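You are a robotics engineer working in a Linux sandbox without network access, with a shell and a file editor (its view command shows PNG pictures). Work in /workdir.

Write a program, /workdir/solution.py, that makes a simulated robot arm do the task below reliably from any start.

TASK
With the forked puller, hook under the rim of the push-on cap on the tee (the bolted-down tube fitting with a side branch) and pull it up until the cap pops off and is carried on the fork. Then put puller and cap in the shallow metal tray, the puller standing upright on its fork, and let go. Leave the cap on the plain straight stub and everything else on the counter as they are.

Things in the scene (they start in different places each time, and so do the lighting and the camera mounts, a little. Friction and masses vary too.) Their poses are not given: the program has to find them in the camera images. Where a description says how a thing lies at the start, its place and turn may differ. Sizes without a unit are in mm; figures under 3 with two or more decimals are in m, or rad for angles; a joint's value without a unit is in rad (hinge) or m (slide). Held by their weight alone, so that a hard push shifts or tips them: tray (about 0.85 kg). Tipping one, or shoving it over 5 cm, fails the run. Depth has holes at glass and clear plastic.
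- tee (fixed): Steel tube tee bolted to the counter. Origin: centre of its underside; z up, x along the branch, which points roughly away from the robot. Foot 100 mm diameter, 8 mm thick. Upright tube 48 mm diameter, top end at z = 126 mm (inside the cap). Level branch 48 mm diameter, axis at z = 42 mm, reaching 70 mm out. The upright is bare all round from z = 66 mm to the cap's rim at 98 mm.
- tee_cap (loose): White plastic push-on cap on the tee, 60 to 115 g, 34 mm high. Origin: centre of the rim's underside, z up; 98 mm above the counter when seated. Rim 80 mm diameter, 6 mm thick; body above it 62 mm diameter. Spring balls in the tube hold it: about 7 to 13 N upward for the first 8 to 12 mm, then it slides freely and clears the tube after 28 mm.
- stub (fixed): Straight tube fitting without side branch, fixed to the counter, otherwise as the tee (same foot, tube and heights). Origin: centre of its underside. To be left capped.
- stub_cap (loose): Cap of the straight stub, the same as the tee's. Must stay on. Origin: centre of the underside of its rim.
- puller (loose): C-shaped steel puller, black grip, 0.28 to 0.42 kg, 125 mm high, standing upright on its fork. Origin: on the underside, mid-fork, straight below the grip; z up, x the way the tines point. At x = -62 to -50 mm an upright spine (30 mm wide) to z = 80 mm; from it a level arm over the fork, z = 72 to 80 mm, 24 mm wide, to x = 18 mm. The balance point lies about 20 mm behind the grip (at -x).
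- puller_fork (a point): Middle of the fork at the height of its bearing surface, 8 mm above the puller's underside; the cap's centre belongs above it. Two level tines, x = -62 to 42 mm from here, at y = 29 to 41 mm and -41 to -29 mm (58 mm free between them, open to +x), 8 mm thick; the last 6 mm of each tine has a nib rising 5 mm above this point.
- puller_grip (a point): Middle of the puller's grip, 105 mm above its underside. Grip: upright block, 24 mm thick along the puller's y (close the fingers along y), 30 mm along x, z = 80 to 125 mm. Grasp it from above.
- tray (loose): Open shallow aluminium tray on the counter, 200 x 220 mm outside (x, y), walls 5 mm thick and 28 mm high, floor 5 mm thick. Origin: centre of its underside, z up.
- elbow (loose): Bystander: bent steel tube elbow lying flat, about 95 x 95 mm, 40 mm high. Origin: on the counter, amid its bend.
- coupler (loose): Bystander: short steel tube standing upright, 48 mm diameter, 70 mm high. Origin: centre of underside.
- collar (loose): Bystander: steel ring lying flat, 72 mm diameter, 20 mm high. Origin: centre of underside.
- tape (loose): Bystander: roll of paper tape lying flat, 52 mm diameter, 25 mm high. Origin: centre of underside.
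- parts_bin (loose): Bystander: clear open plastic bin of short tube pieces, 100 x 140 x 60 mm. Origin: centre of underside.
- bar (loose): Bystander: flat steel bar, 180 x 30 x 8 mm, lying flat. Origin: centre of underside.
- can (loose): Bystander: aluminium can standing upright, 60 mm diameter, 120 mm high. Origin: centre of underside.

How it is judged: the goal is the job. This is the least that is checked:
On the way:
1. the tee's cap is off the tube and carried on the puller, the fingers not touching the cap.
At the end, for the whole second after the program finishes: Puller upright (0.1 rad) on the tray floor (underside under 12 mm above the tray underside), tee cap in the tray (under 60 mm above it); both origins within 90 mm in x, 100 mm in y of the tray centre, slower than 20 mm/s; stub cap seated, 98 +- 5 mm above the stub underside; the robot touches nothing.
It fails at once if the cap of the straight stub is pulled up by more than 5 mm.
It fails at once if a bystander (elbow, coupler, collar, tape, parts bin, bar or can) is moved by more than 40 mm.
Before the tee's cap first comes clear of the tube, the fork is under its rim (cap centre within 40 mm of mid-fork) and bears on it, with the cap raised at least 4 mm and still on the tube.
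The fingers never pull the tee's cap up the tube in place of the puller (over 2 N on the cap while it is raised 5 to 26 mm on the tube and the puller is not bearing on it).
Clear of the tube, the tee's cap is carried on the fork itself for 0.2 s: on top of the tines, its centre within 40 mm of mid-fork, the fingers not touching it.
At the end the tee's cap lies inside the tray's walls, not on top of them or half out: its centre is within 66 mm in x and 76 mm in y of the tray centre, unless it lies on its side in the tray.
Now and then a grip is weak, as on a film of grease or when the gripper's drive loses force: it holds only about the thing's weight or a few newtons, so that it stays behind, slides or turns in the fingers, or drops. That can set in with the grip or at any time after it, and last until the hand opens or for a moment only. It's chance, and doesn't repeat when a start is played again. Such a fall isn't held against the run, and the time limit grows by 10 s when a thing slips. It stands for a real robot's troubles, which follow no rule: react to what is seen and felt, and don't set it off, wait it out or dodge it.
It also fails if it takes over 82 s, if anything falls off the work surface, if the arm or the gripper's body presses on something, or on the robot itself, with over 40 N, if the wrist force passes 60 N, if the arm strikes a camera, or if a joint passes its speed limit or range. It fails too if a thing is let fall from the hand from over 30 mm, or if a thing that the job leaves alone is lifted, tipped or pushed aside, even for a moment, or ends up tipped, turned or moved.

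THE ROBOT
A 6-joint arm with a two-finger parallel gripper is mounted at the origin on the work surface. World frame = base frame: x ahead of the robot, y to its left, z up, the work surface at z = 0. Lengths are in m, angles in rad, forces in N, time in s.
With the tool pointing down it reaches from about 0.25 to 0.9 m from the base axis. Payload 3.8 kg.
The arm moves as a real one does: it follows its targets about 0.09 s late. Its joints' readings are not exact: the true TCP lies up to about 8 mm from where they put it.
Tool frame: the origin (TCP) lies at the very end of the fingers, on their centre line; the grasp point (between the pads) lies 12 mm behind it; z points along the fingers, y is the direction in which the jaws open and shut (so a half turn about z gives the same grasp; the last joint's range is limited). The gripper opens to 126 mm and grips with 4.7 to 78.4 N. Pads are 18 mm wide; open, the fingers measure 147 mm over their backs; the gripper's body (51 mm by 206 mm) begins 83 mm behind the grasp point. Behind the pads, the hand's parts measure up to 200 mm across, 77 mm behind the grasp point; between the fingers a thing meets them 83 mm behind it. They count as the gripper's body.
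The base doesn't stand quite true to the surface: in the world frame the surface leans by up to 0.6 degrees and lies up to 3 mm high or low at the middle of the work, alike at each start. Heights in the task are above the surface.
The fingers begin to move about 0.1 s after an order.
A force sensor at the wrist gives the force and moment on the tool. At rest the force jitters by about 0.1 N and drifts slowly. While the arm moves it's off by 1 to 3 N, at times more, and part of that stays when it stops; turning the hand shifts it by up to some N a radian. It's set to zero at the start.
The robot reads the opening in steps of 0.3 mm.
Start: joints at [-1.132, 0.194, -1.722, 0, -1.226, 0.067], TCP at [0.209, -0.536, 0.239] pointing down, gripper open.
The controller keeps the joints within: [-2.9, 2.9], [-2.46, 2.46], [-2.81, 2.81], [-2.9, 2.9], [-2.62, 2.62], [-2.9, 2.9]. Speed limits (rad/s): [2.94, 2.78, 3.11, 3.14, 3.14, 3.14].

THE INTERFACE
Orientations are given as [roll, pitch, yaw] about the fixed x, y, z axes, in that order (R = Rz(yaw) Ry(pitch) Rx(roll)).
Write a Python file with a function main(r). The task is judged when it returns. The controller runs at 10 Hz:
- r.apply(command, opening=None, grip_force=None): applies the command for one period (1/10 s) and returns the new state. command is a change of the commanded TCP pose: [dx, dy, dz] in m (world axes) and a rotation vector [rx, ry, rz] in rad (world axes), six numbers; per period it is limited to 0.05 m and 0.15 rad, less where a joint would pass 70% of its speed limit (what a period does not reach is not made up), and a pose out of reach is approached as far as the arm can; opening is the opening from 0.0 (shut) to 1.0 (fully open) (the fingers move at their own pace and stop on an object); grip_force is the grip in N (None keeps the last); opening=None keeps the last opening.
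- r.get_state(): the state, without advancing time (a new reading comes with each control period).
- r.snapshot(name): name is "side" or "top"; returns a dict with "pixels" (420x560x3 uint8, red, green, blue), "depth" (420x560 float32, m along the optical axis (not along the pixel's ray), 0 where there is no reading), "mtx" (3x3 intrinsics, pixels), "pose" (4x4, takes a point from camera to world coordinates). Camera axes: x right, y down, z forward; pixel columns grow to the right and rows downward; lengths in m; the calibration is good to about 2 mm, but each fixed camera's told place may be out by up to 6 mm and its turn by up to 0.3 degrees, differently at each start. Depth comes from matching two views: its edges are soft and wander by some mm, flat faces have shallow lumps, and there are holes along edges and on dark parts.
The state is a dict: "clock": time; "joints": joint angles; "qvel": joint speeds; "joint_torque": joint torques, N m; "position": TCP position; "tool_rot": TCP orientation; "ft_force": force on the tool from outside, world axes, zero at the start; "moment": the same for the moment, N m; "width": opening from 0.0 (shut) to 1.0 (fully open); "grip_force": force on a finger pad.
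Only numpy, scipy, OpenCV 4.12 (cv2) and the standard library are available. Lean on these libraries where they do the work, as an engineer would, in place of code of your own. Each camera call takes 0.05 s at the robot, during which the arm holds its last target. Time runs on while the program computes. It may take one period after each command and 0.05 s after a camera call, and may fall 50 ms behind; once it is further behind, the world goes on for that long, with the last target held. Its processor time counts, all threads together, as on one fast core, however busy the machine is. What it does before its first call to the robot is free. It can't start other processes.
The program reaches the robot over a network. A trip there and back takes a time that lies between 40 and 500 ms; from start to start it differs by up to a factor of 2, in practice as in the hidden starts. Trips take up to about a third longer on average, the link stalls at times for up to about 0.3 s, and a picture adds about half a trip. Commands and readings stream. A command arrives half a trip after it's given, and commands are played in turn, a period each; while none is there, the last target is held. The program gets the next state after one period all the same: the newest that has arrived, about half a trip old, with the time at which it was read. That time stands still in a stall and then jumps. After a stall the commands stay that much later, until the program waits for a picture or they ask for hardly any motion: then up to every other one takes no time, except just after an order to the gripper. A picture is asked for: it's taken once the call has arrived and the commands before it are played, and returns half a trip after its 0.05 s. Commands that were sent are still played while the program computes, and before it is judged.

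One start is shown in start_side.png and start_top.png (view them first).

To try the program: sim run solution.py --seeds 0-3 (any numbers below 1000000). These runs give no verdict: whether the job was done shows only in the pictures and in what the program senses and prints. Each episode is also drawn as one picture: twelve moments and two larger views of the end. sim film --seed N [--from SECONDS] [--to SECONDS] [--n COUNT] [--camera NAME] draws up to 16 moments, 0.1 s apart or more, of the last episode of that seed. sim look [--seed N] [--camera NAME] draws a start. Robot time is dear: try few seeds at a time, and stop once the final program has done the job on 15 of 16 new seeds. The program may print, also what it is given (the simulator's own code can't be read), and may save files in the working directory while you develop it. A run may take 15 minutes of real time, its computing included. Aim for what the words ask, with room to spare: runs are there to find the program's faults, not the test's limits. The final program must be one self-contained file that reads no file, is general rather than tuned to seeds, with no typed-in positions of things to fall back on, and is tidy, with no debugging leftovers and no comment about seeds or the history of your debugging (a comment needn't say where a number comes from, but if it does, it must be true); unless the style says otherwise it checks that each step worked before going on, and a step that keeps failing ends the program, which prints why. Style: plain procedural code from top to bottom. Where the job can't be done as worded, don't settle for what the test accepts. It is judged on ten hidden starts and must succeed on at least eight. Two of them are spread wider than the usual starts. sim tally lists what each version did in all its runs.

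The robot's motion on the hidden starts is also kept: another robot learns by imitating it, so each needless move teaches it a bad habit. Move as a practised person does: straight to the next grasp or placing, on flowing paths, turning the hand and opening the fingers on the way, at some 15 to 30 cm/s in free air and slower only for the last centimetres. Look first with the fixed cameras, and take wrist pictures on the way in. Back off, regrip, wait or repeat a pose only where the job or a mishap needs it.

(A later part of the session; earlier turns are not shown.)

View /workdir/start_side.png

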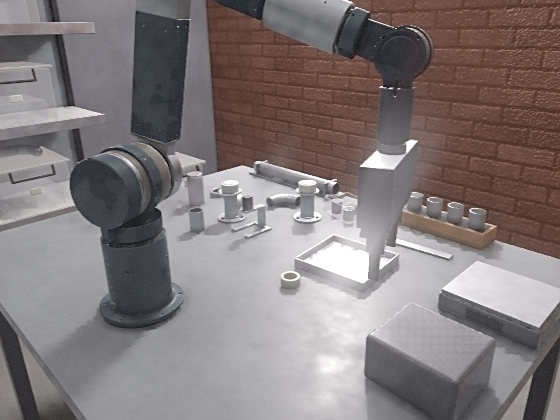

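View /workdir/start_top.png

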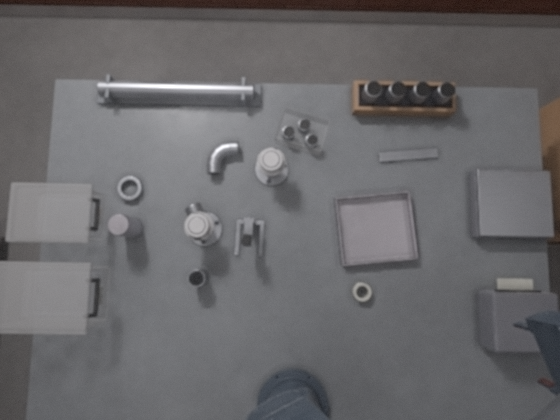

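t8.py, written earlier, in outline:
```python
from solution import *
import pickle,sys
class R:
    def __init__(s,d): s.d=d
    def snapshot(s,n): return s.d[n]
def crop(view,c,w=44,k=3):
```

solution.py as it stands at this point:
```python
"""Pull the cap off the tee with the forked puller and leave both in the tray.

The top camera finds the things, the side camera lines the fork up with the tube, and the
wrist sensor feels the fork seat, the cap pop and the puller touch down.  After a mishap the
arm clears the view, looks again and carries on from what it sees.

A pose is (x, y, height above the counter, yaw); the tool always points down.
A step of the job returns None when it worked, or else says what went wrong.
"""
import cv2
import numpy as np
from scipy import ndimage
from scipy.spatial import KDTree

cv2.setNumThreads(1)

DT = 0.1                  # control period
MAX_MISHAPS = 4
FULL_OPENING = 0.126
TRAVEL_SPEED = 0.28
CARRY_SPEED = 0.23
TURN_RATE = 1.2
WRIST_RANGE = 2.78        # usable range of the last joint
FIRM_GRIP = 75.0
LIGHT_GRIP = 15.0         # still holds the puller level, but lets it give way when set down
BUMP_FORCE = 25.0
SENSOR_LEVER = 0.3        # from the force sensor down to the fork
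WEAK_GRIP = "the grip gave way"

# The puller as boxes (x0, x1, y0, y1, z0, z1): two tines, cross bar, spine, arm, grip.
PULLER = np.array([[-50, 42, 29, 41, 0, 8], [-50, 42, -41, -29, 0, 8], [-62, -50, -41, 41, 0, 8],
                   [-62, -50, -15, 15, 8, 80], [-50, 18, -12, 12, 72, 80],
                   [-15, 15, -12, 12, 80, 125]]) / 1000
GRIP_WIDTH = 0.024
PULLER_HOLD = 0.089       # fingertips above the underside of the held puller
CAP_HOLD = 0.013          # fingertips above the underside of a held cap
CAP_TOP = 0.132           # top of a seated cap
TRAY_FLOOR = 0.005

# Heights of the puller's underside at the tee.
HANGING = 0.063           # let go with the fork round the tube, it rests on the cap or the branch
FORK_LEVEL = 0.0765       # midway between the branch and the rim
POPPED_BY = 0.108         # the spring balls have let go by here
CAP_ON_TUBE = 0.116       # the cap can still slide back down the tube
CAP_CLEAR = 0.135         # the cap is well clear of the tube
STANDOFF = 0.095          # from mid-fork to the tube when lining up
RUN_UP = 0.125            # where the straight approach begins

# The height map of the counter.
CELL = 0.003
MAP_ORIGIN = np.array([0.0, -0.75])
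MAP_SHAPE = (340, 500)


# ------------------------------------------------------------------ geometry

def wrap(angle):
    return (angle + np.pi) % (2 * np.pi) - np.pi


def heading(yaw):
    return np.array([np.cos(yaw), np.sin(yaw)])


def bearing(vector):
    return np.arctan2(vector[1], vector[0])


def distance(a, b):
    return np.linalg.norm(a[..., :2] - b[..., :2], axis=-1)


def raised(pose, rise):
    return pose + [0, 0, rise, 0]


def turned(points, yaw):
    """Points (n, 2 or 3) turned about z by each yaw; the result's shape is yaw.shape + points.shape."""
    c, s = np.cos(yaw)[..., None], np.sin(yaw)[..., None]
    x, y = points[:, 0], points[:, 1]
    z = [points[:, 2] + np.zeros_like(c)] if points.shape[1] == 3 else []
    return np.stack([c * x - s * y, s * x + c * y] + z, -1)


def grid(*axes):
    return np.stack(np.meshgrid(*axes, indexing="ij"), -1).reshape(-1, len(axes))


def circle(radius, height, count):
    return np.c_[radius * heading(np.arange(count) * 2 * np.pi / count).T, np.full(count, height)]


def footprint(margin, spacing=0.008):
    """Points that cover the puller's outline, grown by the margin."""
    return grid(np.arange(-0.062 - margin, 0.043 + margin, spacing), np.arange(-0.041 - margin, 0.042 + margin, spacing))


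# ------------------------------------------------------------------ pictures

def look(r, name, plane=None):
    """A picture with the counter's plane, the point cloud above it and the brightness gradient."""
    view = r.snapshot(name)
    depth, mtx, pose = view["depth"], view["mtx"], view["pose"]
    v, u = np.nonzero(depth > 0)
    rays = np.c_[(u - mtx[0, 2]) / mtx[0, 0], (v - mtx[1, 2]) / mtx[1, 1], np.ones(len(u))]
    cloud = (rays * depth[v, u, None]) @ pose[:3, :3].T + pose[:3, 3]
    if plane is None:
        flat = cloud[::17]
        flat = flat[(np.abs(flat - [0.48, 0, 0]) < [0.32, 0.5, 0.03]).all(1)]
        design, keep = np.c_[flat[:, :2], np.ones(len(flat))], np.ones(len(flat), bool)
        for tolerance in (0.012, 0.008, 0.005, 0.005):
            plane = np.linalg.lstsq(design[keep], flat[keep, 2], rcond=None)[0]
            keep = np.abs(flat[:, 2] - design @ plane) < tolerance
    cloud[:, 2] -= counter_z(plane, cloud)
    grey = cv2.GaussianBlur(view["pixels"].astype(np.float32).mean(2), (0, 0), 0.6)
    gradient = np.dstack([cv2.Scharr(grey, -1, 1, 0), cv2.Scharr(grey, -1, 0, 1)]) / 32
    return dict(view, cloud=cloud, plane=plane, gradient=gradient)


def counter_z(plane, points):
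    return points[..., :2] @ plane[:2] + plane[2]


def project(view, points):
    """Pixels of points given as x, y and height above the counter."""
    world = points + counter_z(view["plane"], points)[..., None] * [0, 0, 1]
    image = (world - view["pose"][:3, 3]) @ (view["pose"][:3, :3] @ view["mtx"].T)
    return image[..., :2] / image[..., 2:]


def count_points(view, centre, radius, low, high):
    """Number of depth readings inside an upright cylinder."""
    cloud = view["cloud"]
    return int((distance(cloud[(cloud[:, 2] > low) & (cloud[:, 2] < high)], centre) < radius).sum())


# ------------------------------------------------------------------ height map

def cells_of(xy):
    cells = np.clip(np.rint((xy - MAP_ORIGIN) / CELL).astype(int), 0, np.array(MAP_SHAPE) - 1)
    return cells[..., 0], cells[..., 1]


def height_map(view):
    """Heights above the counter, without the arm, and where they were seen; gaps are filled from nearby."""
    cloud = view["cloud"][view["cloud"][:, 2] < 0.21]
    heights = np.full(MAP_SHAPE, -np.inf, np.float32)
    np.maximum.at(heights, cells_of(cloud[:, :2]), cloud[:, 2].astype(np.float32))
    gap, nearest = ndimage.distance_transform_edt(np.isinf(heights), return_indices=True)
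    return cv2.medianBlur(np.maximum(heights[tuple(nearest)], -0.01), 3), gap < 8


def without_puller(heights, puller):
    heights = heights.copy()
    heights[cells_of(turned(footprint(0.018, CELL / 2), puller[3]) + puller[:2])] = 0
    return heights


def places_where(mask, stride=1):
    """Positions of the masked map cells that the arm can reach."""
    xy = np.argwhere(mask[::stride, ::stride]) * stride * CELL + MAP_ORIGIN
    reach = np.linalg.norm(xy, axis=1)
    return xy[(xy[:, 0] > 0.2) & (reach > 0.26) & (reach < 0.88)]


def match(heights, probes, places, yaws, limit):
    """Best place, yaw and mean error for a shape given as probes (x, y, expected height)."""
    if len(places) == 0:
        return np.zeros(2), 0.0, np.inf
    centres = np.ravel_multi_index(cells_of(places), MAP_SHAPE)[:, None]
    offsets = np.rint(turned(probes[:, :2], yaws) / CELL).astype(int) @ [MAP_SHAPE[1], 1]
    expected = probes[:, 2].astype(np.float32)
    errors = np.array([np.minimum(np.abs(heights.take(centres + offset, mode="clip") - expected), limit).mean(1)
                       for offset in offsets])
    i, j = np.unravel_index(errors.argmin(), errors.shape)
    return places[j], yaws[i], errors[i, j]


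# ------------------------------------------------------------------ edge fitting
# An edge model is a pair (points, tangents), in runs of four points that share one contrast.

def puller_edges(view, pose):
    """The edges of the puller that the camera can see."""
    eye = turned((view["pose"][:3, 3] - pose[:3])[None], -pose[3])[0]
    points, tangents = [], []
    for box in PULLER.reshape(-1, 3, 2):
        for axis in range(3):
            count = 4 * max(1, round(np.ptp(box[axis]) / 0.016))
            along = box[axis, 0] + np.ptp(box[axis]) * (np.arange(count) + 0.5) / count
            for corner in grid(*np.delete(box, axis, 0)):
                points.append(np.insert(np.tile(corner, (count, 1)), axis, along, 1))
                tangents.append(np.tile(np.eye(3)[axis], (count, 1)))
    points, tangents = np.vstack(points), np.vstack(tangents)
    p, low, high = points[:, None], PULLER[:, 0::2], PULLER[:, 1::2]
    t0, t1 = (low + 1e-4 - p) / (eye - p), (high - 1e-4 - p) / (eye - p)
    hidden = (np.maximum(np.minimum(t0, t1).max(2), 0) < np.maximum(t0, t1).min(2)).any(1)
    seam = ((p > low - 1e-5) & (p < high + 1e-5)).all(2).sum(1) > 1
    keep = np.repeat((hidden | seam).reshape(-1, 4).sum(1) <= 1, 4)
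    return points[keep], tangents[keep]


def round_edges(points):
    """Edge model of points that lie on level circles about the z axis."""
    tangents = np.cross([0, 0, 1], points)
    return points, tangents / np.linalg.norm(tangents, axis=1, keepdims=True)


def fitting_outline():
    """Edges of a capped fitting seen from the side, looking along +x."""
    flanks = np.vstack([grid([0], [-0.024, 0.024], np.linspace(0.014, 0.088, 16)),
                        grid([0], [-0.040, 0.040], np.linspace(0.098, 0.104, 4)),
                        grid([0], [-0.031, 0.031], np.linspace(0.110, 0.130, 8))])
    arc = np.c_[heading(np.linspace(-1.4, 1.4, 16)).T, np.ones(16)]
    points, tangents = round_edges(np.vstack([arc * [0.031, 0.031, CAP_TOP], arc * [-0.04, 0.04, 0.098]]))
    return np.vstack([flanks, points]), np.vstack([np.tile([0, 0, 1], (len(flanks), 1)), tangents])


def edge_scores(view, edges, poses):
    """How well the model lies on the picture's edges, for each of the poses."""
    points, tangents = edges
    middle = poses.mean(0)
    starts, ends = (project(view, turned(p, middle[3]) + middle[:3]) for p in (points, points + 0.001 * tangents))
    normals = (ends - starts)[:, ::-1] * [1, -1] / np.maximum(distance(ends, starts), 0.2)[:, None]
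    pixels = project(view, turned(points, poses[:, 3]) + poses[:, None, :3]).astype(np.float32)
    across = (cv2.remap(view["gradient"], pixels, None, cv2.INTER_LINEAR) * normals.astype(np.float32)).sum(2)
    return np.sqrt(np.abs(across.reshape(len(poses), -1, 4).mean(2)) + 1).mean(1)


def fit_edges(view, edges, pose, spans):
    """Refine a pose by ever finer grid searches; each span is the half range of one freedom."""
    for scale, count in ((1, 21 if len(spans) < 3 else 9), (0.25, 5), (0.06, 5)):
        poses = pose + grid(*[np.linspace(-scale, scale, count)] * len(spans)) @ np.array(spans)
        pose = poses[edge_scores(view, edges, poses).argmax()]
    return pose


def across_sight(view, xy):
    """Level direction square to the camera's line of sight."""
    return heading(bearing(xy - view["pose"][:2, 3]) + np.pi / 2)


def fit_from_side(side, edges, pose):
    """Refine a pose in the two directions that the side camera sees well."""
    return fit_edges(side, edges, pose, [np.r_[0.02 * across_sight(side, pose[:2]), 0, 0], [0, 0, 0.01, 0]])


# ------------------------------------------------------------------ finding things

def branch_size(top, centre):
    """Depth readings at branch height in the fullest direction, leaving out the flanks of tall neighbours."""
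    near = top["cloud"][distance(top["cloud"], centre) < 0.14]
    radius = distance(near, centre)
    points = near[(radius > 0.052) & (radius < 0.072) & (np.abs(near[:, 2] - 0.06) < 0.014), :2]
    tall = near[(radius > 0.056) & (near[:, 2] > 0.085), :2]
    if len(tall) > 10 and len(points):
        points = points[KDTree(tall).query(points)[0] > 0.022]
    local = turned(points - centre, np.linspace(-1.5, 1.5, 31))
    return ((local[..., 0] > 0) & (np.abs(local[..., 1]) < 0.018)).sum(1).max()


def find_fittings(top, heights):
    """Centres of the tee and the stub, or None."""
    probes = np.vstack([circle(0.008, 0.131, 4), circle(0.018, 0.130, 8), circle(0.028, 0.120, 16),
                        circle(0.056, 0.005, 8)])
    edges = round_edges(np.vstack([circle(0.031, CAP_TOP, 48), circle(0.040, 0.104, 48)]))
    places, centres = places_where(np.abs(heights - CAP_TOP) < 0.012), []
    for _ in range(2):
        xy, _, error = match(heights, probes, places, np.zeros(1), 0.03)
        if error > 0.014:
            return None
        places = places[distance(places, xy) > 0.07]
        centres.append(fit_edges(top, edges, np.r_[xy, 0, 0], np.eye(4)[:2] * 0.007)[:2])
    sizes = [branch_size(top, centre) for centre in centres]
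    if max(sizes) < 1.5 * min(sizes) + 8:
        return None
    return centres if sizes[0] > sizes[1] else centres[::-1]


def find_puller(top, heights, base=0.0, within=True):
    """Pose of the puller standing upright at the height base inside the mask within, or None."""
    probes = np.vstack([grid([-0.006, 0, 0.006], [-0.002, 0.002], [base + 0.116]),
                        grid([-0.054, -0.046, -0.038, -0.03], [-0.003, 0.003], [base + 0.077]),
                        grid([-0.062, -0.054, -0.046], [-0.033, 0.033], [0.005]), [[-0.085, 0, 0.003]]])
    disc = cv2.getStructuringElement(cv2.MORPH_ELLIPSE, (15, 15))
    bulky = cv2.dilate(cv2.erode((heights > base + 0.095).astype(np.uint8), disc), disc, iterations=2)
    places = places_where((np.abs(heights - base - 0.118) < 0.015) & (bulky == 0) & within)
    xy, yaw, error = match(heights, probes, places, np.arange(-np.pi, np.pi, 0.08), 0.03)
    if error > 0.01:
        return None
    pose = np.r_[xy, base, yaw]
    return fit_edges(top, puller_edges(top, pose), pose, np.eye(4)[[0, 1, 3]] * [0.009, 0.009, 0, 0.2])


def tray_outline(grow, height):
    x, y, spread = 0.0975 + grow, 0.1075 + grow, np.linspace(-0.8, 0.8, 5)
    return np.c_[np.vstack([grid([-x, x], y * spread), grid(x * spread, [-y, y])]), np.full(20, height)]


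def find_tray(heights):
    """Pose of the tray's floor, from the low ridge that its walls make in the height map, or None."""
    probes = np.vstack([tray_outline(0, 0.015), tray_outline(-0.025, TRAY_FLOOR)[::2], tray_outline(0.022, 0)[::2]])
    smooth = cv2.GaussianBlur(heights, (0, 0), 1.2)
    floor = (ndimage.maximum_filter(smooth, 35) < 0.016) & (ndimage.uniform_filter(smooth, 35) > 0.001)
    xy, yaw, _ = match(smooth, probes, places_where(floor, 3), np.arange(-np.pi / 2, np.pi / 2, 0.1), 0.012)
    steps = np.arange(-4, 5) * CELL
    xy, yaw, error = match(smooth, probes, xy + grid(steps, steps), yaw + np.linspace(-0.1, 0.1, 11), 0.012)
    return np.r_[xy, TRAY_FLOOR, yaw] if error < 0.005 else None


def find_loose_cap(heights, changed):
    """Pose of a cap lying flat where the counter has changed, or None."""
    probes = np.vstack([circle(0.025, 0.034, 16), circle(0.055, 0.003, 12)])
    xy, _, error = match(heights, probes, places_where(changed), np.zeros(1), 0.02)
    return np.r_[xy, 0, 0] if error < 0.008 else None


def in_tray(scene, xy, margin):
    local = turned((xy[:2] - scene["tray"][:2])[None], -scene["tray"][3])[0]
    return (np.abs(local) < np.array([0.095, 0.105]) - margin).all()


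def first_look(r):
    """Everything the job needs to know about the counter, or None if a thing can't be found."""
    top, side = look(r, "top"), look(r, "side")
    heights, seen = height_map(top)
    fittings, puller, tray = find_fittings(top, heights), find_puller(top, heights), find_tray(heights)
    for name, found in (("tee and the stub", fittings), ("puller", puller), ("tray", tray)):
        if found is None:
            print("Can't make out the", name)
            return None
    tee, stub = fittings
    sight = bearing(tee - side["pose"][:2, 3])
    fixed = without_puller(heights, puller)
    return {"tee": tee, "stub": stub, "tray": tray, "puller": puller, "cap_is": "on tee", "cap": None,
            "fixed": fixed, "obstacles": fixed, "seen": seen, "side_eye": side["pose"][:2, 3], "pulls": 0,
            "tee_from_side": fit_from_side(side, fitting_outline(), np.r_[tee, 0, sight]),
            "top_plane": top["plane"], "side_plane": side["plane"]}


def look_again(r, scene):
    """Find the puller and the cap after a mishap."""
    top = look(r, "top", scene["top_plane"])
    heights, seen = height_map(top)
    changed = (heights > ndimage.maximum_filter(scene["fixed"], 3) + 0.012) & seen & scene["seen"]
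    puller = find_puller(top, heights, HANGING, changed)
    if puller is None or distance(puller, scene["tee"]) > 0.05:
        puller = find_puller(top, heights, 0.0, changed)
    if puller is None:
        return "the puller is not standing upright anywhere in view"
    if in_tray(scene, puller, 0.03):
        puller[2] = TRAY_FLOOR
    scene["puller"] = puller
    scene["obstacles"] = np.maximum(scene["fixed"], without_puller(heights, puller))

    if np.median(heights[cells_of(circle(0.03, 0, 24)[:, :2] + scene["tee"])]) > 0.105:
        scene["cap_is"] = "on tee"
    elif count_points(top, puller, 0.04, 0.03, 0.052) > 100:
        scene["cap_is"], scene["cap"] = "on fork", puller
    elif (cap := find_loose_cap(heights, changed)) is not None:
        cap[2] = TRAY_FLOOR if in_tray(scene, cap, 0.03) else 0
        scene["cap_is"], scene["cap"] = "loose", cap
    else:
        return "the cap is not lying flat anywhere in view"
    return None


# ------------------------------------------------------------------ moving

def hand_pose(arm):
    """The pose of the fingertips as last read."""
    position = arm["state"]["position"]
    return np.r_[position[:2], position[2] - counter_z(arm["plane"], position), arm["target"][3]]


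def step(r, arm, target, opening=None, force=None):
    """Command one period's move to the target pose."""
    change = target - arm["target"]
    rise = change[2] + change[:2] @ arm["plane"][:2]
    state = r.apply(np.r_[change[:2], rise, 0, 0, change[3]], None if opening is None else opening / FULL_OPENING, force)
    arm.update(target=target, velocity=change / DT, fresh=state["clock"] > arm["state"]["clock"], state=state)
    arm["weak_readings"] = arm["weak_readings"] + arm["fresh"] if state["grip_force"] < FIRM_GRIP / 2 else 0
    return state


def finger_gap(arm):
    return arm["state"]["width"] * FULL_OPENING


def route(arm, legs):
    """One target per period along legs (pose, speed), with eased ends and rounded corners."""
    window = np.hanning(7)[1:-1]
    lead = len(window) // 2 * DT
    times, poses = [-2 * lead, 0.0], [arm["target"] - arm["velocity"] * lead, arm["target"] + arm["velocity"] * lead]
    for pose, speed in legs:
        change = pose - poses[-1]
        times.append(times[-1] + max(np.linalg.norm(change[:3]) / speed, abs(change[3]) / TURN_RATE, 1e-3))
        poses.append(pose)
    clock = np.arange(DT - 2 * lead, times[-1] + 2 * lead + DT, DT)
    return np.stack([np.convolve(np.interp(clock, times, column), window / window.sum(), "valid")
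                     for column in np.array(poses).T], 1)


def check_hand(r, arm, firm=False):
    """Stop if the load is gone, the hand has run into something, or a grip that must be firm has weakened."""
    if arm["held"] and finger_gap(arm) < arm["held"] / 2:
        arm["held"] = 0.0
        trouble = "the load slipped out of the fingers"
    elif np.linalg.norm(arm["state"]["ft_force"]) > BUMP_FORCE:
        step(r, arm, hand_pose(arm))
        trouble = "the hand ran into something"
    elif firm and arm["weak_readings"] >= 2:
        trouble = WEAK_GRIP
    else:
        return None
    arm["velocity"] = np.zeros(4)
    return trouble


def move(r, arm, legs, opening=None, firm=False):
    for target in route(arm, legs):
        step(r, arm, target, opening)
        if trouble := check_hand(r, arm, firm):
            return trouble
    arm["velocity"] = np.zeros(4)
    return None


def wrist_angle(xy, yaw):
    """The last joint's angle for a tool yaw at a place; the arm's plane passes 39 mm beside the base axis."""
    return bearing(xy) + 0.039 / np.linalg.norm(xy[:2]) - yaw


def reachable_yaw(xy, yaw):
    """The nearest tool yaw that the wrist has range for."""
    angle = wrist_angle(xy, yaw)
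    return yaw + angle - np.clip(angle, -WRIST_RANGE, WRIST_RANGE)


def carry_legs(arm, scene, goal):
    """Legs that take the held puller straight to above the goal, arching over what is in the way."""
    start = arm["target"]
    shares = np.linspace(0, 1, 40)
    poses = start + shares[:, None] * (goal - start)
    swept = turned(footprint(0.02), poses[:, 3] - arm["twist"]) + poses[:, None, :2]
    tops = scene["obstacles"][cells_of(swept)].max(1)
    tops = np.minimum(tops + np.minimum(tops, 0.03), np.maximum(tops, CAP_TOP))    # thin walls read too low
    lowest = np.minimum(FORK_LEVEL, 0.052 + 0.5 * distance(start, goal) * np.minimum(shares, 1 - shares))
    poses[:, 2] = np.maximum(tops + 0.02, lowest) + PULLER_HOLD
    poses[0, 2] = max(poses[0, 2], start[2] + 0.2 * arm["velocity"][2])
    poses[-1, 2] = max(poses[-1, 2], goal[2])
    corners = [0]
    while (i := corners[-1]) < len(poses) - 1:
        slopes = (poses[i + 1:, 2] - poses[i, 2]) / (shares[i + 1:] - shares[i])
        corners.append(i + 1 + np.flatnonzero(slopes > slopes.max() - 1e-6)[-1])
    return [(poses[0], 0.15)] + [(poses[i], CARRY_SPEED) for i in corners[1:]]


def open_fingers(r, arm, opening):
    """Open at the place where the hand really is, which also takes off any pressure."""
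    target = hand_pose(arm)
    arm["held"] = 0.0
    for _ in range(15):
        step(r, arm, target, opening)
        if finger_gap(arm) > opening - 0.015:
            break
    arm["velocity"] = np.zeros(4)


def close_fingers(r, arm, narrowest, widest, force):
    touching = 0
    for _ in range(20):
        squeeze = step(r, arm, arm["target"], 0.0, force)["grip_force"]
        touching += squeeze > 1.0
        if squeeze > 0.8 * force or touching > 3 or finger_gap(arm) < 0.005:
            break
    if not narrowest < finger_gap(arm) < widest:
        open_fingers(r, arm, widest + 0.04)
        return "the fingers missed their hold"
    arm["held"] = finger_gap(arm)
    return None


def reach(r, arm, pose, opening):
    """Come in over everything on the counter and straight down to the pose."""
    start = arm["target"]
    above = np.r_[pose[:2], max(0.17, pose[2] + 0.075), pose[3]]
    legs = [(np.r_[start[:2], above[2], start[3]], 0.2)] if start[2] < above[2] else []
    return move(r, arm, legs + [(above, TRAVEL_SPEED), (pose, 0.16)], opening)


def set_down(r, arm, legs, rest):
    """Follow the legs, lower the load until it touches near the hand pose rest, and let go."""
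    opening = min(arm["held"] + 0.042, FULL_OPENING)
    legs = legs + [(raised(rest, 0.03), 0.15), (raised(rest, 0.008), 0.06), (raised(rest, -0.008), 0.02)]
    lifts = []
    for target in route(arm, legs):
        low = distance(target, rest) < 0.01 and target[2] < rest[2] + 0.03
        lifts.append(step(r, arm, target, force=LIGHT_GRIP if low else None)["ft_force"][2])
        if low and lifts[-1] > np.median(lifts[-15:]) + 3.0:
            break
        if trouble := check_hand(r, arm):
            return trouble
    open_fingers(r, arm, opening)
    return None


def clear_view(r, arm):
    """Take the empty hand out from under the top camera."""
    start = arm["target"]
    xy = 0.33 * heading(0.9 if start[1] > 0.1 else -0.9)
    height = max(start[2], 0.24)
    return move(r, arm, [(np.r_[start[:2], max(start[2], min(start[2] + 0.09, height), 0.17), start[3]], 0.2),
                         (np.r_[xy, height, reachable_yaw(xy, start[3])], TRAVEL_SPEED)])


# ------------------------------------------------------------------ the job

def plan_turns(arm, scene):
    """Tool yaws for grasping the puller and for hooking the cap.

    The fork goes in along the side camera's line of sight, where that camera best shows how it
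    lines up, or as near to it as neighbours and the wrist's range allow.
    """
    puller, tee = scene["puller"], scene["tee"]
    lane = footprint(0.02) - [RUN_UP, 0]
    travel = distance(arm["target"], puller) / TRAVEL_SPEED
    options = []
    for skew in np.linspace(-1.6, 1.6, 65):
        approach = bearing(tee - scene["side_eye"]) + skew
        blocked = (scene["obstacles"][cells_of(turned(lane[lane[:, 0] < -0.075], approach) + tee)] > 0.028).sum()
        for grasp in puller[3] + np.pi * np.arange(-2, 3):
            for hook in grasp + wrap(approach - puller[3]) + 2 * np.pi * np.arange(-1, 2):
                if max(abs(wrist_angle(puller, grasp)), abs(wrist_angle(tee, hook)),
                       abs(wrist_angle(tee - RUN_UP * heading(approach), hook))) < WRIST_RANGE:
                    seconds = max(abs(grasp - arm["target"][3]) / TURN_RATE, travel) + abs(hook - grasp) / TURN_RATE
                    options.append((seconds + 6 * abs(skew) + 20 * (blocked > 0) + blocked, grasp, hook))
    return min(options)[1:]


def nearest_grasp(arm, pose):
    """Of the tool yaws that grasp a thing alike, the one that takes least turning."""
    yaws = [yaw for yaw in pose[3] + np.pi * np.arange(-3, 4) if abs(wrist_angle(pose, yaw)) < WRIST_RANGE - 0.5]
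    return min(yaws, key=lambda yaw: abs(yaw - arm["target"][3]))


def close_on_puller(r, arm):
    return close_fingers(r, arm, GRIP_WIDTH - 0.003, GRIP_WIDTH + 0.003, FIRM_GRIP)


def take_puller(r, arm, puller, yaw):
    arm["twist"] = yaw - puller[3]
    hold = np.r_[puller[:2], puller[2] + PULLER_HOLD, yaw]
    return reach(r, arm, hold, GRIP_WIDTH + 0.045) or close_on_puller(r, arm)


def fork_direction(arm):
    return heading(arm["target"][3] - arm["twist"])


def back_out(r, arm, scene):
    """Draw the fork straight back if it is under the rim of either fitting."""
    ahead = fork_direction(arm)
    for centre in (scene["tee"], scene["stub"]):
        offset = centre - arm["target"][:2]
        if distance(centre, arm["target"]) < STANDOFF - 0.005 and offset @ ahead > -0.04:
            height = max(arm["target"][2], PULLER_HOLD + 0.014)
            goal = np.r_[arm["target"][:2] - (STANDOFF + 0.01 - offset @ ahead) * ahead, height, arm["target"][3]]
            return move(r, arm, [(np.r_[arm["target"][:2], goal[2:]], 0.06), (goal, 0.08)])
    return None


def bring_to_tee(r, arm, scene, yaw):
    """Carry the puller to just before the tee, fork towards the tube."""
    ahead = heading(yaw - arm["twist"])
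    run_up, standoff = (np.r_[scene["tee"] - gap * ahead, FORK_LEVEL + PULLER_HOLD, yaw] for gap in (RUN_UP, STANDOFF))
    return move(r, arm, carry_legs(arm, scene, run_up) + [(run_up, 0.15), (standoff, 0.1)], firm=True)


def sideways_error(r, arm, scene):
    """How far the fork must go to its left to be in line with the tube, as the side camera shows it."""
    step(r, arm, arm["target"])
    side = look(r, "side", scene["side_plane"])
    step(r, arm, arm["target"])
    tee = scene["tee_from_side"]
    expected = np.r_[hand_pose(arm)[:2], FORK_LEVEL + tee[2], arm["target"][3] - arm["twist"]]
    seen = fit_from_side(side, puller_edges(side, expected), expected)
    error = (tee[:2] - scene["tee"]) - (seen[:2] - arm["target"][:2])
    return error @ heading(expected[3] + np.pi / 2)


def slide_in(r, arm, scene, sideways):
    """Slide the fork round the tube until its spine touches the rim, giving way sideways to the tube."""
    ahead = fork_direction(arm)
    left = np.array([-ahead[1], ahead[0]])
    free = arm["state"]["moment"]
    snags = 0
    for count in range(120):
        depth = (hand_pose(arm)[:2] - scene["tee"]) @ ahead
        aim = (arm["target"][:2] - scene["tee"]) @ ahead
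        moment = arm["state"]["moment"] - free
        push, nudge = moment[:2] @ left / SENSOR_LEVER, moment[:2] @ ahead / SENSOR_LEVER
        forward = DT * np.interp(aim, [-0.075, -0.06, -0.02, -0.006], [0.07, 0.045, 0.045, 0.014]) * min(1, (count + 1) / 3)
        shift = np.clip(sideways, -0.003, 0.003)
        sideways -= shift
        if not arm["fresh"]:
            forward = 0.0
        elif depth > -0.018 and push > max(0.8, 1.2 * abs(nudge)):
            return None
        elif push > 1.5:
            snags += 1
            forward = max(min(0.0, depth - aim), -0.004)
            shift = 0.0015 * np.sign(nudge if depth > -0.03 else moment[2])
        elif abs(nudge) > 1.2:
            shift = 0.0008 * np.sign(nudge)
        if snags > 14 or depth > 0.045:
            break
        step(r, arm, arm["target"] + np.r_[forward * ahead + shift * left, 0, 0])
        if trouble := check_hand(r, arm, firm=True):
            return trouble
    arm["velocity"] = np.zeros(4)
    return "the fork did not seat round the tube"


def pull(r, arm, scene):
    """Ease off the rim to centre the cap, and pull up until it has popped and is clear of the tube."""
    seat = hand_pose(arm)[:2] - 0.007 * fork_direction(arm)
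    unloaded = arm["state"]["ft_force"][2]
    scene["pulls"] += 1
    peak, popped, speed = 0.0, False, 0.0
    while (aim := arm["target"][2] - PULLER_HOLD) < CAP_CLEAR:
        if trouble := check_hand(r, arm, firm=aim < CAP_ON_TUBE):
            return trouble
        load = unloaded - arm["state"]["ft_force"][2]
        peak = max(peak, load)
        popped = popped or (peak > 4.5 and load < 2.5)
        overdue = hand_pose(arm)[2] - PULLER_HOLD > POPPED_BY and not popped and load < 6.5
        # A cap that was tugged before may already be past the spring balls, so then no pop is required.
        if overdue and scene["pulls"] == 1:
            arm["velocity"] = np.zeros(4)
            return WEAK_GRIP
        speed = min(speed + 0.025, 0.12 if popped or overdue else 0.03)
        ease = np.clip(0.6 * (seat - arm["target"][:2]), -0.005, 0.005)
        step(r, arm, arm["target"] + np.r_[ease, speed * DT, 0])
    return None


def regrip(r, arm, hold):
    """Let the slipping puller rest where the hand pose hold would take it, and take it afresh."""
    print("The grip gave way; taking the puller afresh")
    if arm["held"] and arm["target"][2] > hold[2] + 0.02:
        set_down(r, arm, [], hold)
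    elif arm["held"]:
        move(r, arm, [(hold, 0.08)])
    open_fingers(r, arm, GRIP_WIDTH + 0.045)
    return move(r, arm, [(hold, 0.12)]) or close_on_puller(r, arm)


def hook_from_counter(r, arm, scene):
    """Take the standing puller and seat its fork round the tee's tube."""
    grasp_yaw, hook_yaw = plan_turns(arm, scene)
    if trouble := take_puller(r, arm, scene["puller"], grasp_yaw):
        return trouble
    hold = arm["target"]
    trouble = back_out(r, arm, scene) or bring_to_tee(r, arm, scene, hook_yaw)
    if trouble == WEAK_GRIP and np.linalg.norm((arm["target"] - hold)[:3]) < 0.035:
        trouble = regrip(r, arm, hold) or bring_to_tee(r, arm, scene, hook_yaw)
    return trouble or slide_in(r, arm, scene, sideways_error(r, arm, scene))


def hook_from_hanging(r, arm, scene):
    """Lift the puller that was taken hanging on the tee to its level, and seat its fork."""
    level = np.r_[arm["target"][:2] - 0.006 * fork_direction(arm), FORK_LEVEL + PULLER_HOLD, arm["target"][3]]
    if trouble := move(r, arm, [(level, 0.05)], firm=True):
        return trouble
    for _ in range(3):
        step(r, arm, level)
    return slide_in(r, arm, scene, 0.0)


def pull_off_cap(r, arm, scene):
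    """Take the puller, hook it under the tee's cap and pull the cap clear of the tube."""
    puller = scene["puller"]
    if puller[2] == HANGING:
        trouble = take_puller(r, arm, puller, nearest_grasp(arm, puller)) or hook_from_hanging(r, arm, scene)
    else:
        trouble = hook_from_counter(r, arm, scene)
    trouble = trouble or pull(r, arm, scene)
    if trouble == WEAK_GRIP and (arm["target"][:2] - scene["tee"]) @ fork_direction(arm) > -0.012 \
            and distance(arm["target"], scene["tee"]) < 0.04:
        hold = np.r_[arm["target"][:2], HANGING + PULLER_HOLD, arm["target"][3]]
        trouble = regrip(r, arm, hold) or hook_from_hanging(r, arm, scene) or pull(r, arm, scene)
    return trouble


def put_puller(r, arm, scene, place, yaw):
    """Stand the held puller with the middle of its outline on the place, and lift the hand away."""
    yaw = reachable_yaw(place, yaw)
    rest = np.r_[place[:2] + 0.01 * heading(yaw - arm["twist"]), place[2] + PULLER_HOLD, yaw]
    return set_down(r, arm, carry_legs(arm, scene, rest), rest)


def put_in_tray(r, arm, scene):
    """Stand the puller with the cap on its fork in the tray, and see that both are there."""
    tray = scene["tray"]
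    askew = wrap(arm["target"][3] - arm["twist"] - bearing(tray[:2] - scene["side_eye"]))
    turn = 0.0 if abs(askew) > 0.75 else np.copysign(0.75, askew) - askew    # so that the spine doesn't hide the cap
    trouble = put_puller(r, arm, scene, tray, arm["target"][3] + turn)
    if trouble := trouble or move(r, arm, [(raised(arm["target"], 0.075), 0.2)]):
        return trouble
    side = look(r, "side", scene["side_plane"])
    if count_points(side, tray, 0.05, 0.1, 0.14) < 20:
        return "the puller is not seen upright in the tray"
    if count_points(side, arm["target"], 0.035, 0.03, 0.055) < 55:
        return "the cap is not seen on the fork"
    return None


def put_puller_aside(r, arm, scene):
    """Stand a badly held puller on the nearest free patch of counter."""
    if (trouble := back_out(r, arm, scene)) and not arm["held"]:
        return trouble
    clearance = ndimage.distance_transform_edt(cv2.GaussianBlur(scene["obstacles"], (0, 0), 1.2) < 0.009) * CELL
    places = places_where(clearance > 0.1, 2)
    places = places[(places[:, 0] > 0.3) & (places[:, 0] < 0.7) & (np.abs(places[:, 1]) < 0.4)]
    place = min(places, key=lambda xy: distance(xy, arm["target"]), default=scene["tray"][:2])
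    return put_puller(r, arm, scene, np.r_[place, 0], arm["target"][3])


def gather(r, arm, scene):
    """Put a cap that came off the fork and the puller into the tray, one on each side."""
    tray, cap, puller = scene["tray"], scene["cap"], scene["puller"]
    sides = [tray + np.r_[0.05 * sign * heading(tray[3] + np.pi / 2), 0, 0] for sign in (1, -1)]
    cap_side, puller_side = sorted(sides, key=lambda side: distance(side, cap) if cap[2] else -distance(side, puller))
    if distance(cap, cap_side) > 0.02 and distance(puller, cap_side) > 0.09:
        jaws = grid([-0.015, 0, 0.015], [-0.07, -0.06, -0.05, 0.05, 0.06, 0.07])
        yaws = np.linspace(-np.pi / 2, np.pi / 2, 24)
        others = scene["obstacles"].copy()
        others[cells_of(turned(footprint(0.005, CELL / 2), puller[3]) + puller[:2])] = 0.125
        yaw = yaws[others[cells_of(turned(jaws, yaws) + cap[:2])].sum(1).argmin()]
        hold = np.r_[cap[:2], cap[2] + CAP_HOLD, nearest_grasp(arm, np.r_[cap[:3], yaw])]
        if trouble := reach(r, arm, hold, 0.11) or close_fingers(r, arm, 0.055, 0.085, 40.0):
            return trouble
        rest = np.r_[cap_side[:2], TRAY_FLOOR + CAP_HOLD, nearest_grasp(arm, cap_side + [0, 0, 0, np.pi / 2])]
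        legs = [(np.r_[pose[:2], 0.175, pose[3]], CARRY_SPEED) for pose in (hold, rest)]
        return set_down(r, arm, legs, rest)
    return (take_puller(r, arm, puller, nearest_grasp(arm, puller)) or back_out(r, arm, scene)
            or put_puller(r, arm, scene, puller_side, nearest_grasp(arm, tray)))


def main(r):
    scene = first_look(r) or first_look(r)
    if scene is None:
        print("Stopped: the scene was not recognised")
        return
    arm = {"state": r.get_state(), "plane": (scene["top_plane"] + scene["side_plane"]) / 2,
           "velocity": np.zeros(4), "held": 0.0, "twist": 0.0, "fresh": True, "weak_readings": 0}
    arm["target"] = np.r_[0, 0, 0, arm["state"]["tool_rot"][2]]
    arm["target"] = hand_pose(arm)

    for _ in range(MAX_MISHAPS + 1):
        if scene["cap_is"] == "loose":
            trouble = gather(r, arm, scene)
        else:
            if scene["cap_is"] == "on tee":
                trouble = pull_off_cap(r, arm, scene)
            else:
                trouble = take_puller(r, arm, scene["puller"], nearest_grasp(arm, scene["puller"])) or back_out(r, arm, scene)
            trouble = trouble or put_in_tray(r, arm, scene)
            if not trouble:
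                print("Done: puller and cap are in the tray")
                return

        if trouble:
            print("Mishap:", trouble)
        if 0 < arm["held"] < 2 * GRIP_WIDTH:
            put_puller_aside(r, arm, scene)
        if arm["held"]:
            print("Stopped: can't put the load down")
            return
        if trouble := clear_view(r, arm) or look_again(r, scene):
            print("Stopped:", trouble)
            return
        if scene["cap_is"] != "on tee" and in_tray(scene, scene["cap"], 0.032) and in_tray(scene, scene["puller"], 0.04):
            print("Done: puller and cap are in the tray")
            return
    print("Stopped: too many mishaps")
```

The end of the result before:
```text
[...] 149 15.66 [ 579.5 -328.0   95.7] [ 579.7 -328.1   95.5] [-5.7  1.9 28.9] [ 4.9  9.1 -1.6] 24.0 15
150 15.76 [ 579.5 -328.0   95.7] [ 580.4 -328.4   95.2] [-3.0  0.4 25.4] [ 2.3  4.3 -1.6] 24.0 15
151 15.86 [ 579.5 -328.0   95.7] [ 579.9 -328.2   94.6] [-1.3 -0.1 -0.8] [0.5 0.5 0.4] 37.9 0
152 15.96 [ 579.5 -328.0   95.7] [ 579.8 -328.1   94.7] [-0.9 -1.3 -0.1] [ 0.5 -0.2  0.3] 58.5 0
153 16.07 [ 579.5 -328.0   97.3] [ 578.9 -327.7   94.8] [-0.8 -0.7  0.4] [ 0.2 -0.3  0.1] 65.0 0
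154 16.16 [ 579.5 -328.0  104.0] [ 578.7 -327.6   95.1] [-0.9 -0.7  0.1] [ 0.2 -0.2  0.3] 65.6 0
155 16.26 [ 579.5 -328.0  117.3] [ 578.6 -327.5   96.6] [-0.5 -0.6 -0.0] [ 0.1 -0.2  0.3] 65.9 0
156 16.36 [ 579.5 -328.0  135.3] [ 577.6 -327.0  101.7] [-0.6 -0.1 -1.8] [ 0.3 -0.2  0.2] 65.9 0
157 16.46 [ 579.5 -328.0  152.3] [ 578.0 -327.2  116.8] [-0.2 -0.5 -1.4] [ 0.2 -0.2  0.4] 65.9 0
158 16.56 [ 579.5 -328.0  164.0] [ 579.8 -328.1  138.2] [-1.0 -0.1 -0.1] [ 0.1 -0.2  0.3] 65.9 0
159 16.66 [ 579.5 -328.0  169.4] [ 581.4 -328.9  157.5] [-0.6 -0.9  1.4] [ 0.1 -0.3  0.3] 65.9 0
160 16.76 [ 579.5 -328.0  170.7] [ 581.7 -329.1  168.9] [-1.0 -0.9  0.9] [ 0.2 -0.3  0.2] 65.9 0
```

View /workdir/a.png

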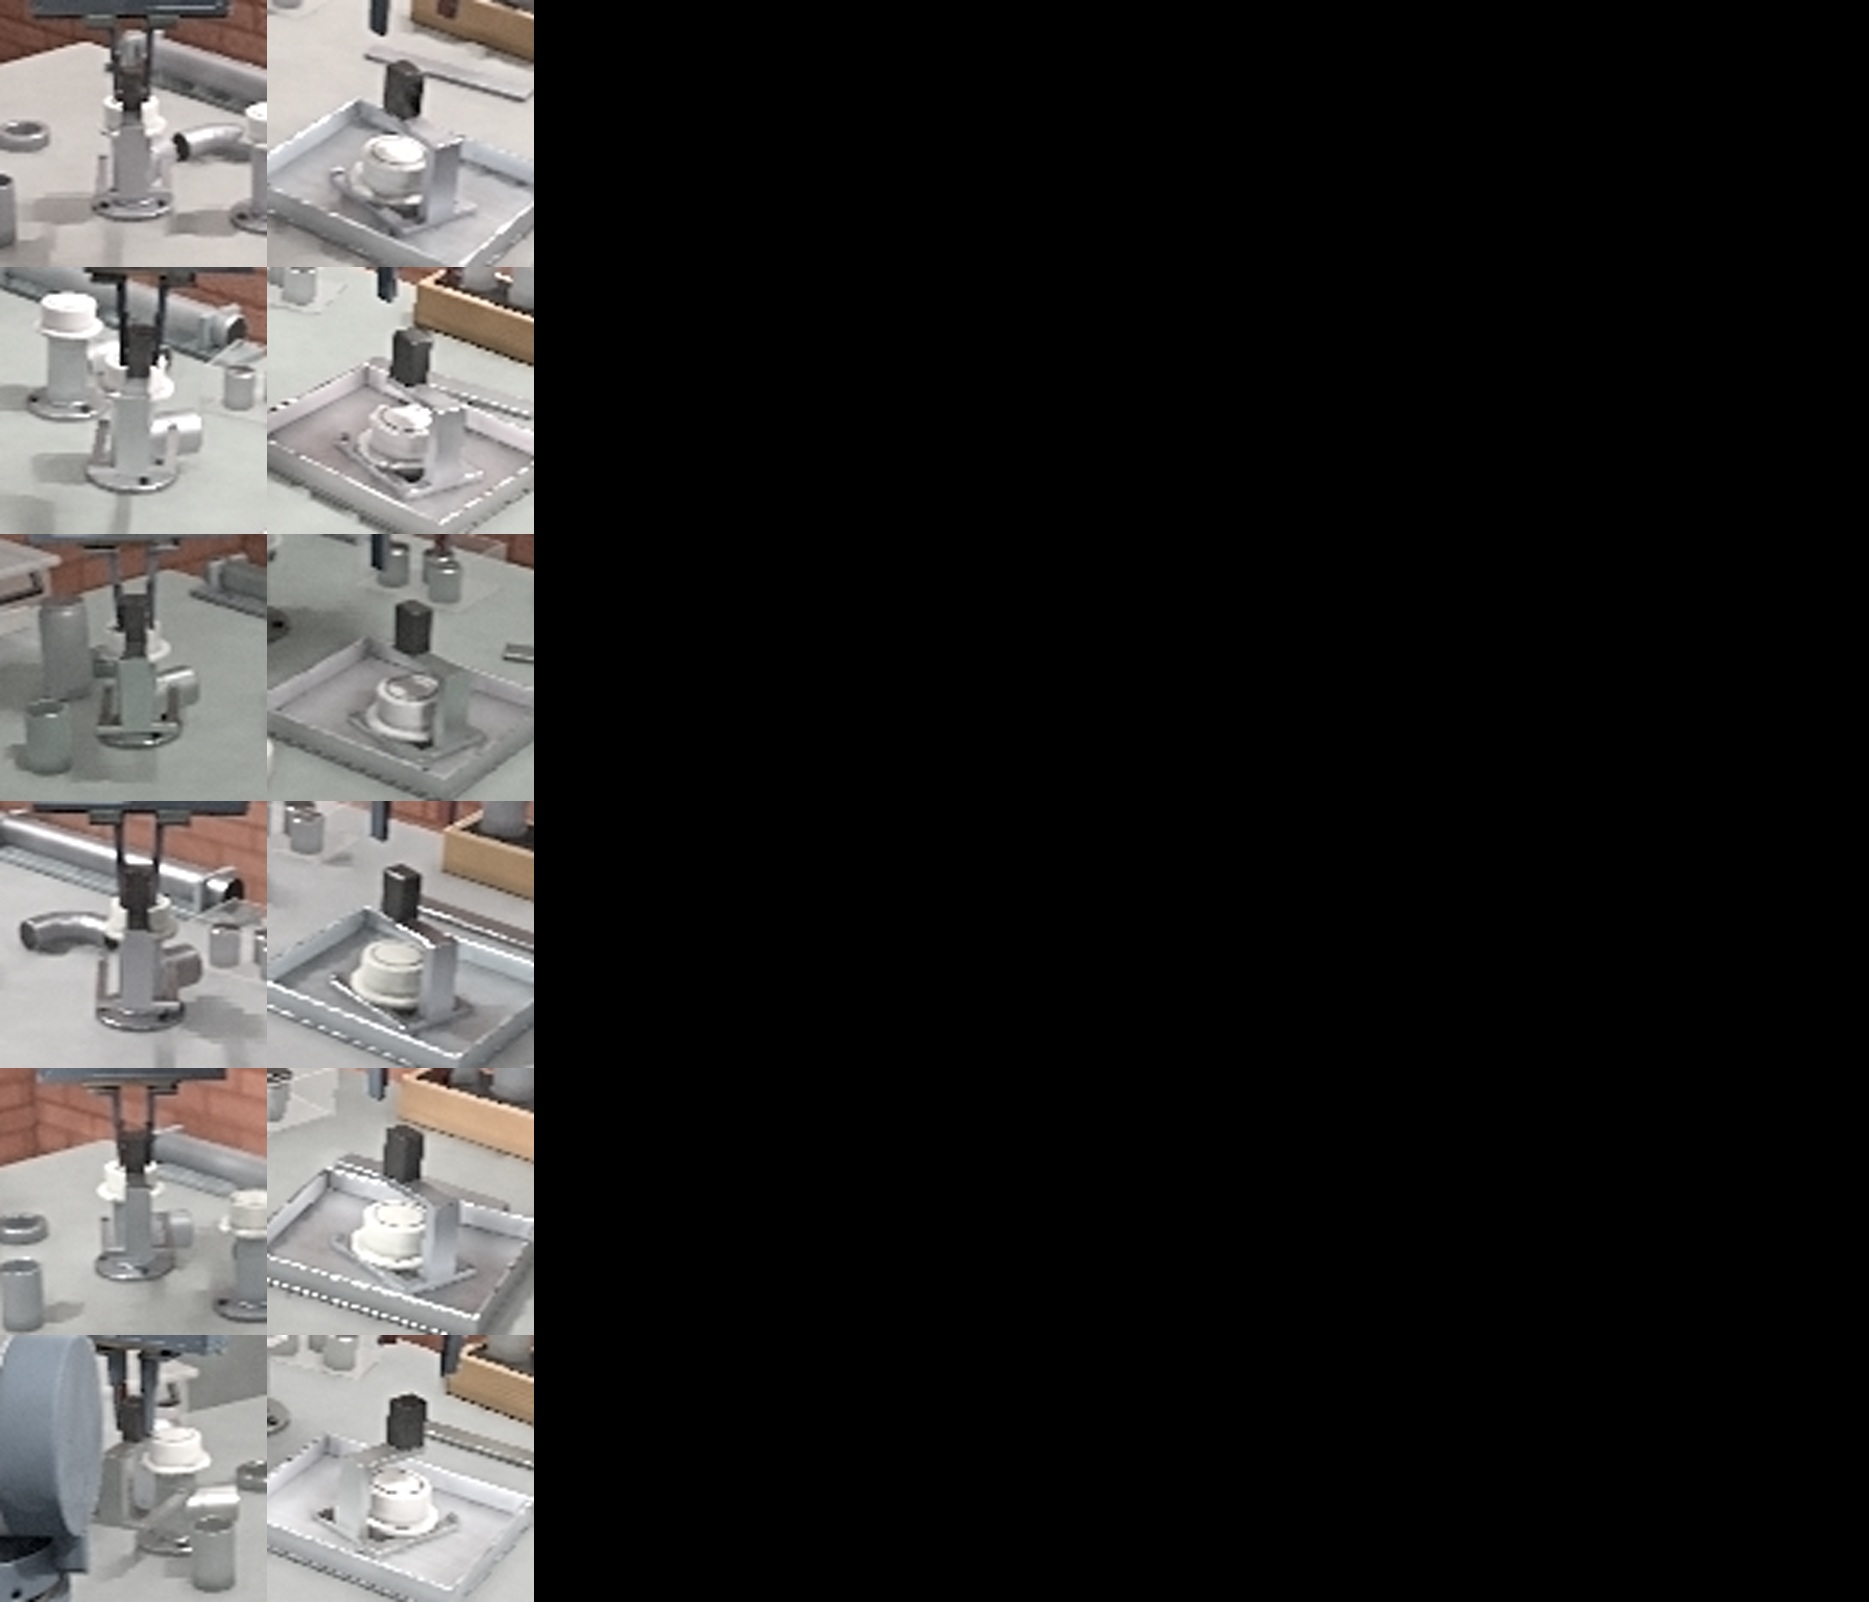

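```bash
cd /workdir; python3 - <<'E'
s=open('solution.py').read()
def rep(a,b):
    global s
    assert s.count(a)==1,(s.count(a),a); s=s.replace(a,b)
a=s.index('def across_sight');b=s.index('# ------------------------------------------------------------------ finding')
s=s[:a]+'''def offset_from_side(side, edges, pose):
    """Where the side camera sees a thing, less its pose, or None if it is mostly hidden.

    Only the two directions square to the line of sight are measured.
    """
    points = turned(edges[0], pose[3]) + pose[:3]
    nearest = cv2.erode(np.where(side["depth"] > 0, side["depth"], np.float32(9)), np.ones((5, 5), np.uint8))
    seen = cv2.remap(nearest, project(side, points)[None].astype(np.float32), None, cv2.INTER_NEAREST)[0]
    clear = seen > (points - side["pose"][:3, 3]) @ side["pose"][:3, 2] - 0.14
    keep = np.repeat(clear.reshape(-1, 4).all(1), 4)
    if keep.mean() < 0.45:
        return None
    across = heading(bearing(pose[:2] - side["pose"][:2, 3]) + np.pi / 2)
    spans = [np.r_[0.02 * across, 0, 0], [0, 0, 0.01, 0]]
    return fit_edges(side, (edges[0][keep], edges[1][keep]), pose, spans) - pose


'''+s[b:]
rep('''    sight = bearing(tee - side["pose"][:2, 3])
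''','''    eye = side["pose"][:2, 3]
    offsets = (offset_from_side(side, fitting_outline(), np.r_[xy, 0, bearing(xy - eye)]) for xy in fittings)
''')
rep('''"side_eye": side["pose"][:2, 3], "pulls": 0,
            "tee_from_side": fit_from_side(side, fitting_outline(), np.r_[tee, 0, sight]),
''','''"pulls": 0,
            "side_eye": eye, "side_offset": next((offset for offset in offsets if offset is not None), None),
''')
rep('''    """How far the fork must go to its left to be in line with the tube, as the side camera shows it."""''',
'''    """How far the fork must go to its left to be in line with the tube; zero if the side camera can't tell."""''')
a=s.index('    tee = scene["tee_from_side"]');b=s.index('def slide_in')
s=s[:a]+'''    if scene["side_offset"] is None:
        return 0.0
    fork = np.r_[arm["target"][:2], FORK_LEVEL + scene["side_offset"][2], arm["target"][3] - arm["twist"]]
    offset = offset_from_side(side, puller_edges(side, fork), fork)
    return 0.0 if offset is None else (scene["side_offset"] - offset)[:2] @ heading(fork[3] + np.pi / 2)


'''+s[b:]
rep('''    legs = legs + [(raised(rest, 0.03), 0.15), (raised(rest, 0.008), 0.06), (raised(rest, -0.008), 0.02)]
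''','''    start = legs[-1][0] if legs else arm["target"]
    legs = legs + [(raised(rest, min(rise, start[2] - rest[2])), speed)
                   for rise, speed in ((0.03, 0.15), (0.008, 0.06), (-0.008, 0.02))]
''')
open('solution.py','w').write(s)
E
cat > t11.py <<'E'
from t8 import *
import glob,solution
np.set_printoptions(precision=1,suppress=True)
for f in sorted(glob.glob('data/r*.pkl'))[-12:]:
    log,pics,sc=load(f[6:-4])
    for n,i,s,v in pics[2:]:
        if n=='side' and distance(s['position'],sc['tee'])<.12:
            V=look(R({n:v}),n,sc['side_plane']);p=np.r_[s['position'][:2],FORK_LEVEL+sc['side_offset'][2],bearing(sc['tee']-s['position'][:2])]
            o=offset_from_side(V,puller_edges(V,p),p);print(f,sc['side_offset']*1e3,None if o is None else o*1e3)
E
python3 t11.py
cat > flt.py <<'E'

import os as _os, sys as _sys
_apply=_R.apply
def _claim():
    for i,f in enumerate(FAULTS):
        try: _os.mkdir('claims/%d'%i); return f
        except FileExistsError: pass
_F={}
def _fapply(s,c,opening=None,grip_force=None):
    if 'f' not in _F: _F.update(f=_claim(),n=0,on=0,done=False); print('FAULT',_F['f'])
    kind,where,at=_F['f']; names=[]; fr=_sys._getframe()
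    while fr: names.append(fr.f_code.co_name); fr=fr.f_back
    if where in names: _F['n']+=1
    if _F['n']==at and not _F['done']: _F.update(on=1,done=True); print('inject at',s.log[-1]['clock'],s.log[-1]['position'])
    if _F['on'] and opening: _F['on']=0
    if _F['on']:
        _F['on']+=1
        if kind=='drop':
            opening=.23 if _F['on']<5 else 0.0
            if _F['on']>=5: _F['on']=0
        elif kind=='blip':
            opening=.2 if _F['on']<3 else 0.0
            if _F['on']>=3: _F['on']=0
        else: grip_force=4.7
    st=dict(_apply(s,c,opening,grip_force))
    if _F['on'] and kind=='grease': st['grip_force']=75.
    return st
_R.apply=_fapply
E
cat > runf.sh <<'E'
rm -rf claims; mkdir claims; (cat solution.py dbg.py; echo "FAULTS=$2"; cat flt.py) > xf.py; sim run xf.py --seeds $1 | grep -v "drawn, pic" | sed 's/(forces smoothed.*limit)//'
E
bash runf.sh 20-27 "[('weak','pull',4),('grease','pull',2),('drop','pull',9),('drop','bring_to_tee',12),('drop','put_in_tray',6),('drop','put_in_tray',14),('grease','bring_to_tee',8),('weak','bring_to_tee',10)]"
```

```text
data/r3881631800.pkl [-1.3  1.5  2.7  0. ] [-2.2  2.6  6.3  0. ]
data/r3902730247.pkl [-2.6  2.2 -3.4  0. ] [-2.1  1.8  2.   0. ]
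data/r3910755155.pkl [-8.   6.9 -1.7  0. ] [-3.5  3.  -2.6  0. ]
data/r3913725618.pkl [ 2.1 -2.4  0.3  0. ] [-1.7  1.9 -9.   0. ]
data/r3916773341.pkl [ 1.4 -1.4 -3.7  0. ] [ 3.3 -3.2 -2.   0. ]
data/r3939155301.pkl [-1.1  0.8 -2.   0. ] [ 5.3 -4.  -2.6  0. ]
data/r4103717723.pkl [ 5.  -5.4 -4.   0. ] [ 1.8 -1.9 -0.3  0. ]
data/r4105347581.pkl [-0.9  0.8 -1.4  0. ] [ 0.  0. -2.  0.]
data/r4106028977.pkl [-1.   1.   9.4  0. ] [ 1.8 -1.9 -2.4  0. ]
data/r4106657886.pkl [ 2.7 -2.1  2.6  0. ] [ 3.6 -2.9 -8.3  0. ]
data/r4126017956.pkl [-2.   1.7  4.6  0. ] [ 2.  -1.7  3.7  0. ]
data/r4126622965.pkl [-1.7  1.1 -0.7  0. ] [ 2.9 -1.8 -1.3  0. ]
seed 20: ran (25.46 s, 0.19 s of it while the program computed)
  peaks : {'wrist_N': 28.86, 'joint_speed': 0.46}
  printed:
    FAULT ('drop', 'bring_to_tee', 12)
    inject at 5.15 [0.4413 0.0131 0.1559]
    Mishap: the grip gave way
    Done: puller and cap are in the tray
    LOG data/r4204541679.pkl
seed 21: ran (22.52 s, 0.12 s of it while the program computed)
  peaks : {'wrist_N': 13.58, 'joint_speed': 0.34}
  printed:
    FAULT ('weak', 'pull', 4)
    inject at 10.6667 [0.6054 0.1304 0.1654]
    The grip gave way; taking the puller afresh
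    Done: puller and cap are in the tray
    LOG data/r4209385122.pkl
seed 22: ran (23.17 s, 0.12 s of it while the program computed)
  peaks : {'wrist_N': 10.41, 'joint_speed': 0.47}
  printed:
    FAULT ('grease', 'pull', 2)
    inject at 9.9167 [0.5342 0.3383 0.1607]
    The grip gave way; taking the puller afresh
    Done: puller and cap are in the tray
    LOG data/r4205204346.pkl
seed 23: ran (20.66 s, 0.12 s of it while the program computed)
  peaks : {'wrist_N': 10.25, 'joint_speed': 0.32}
  printed:
    FAULT ('drop', 'pull', 9)
    inject at 12.9667 [ 0.693  -0.0474  0.1793]
    The grip gave way; taking the puller afresh
    Mishap: the fingers missed their hold
    Stopped: the puller is not standing upright anywhere in view
    LOG data/r4201982866.pkl
seed 24: ran (25.72 s, 0.19 s of it while the program computed)
  peaks : {'wrist_N': 32.66, 'joint_speed': 0.35}
  printed:
    FAULT ('drop', 'put_in_tray', 6)
    inject at 11.65 [0.5867 0.2367 0.2434]
    Mishap: the load slipped out of the fingers
    Done: puller and cap are in the tray
    LOG data/r4231583055.pkl
seed 25: ran (18.72 s, 0.12 s of it while the program computed)
  peaks : {'wrist_N': 9.64, 'joint_speed': 0.32}
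  printed:
    FAULT ('drop', 'put_in_tray', 14)
    inject at 15.5667 [ 0.5847 -0.2844  0.1971]
    Done: puller and cap are in the tray
    LOG data/r4225989675.pkl
seed 26: ran (17.14 s, 0.1 s of it while the program computed)
  peaks : {'wrist_N': 10.01, 'joint_speed': 0.33}
  printed:
    FAULT ('grease', 'bring_to_tee', 8)
    inject at 5.225 [0.4651 0.1656 0.1361]
    Done: puller and cap are in the tray
    LOG data/r4222994197.pkl
seed 27: ran (28.52 s, 0.22 s of it while the program computed)
  peaks : {'wrist_N': 32.9, 'joint_speed': 0.3}
  printed:
    FAULT ('weak', 'bring_to_tee', 10)
    The grip gave way; taking the puller afresh
    inject at 7.4333 [0.4733 0.1261 0.1186]
    Mishap: the grip gave way
    Done: puller and cap are in the tray
    LOG data/r4240555273.pkl
8 run
```

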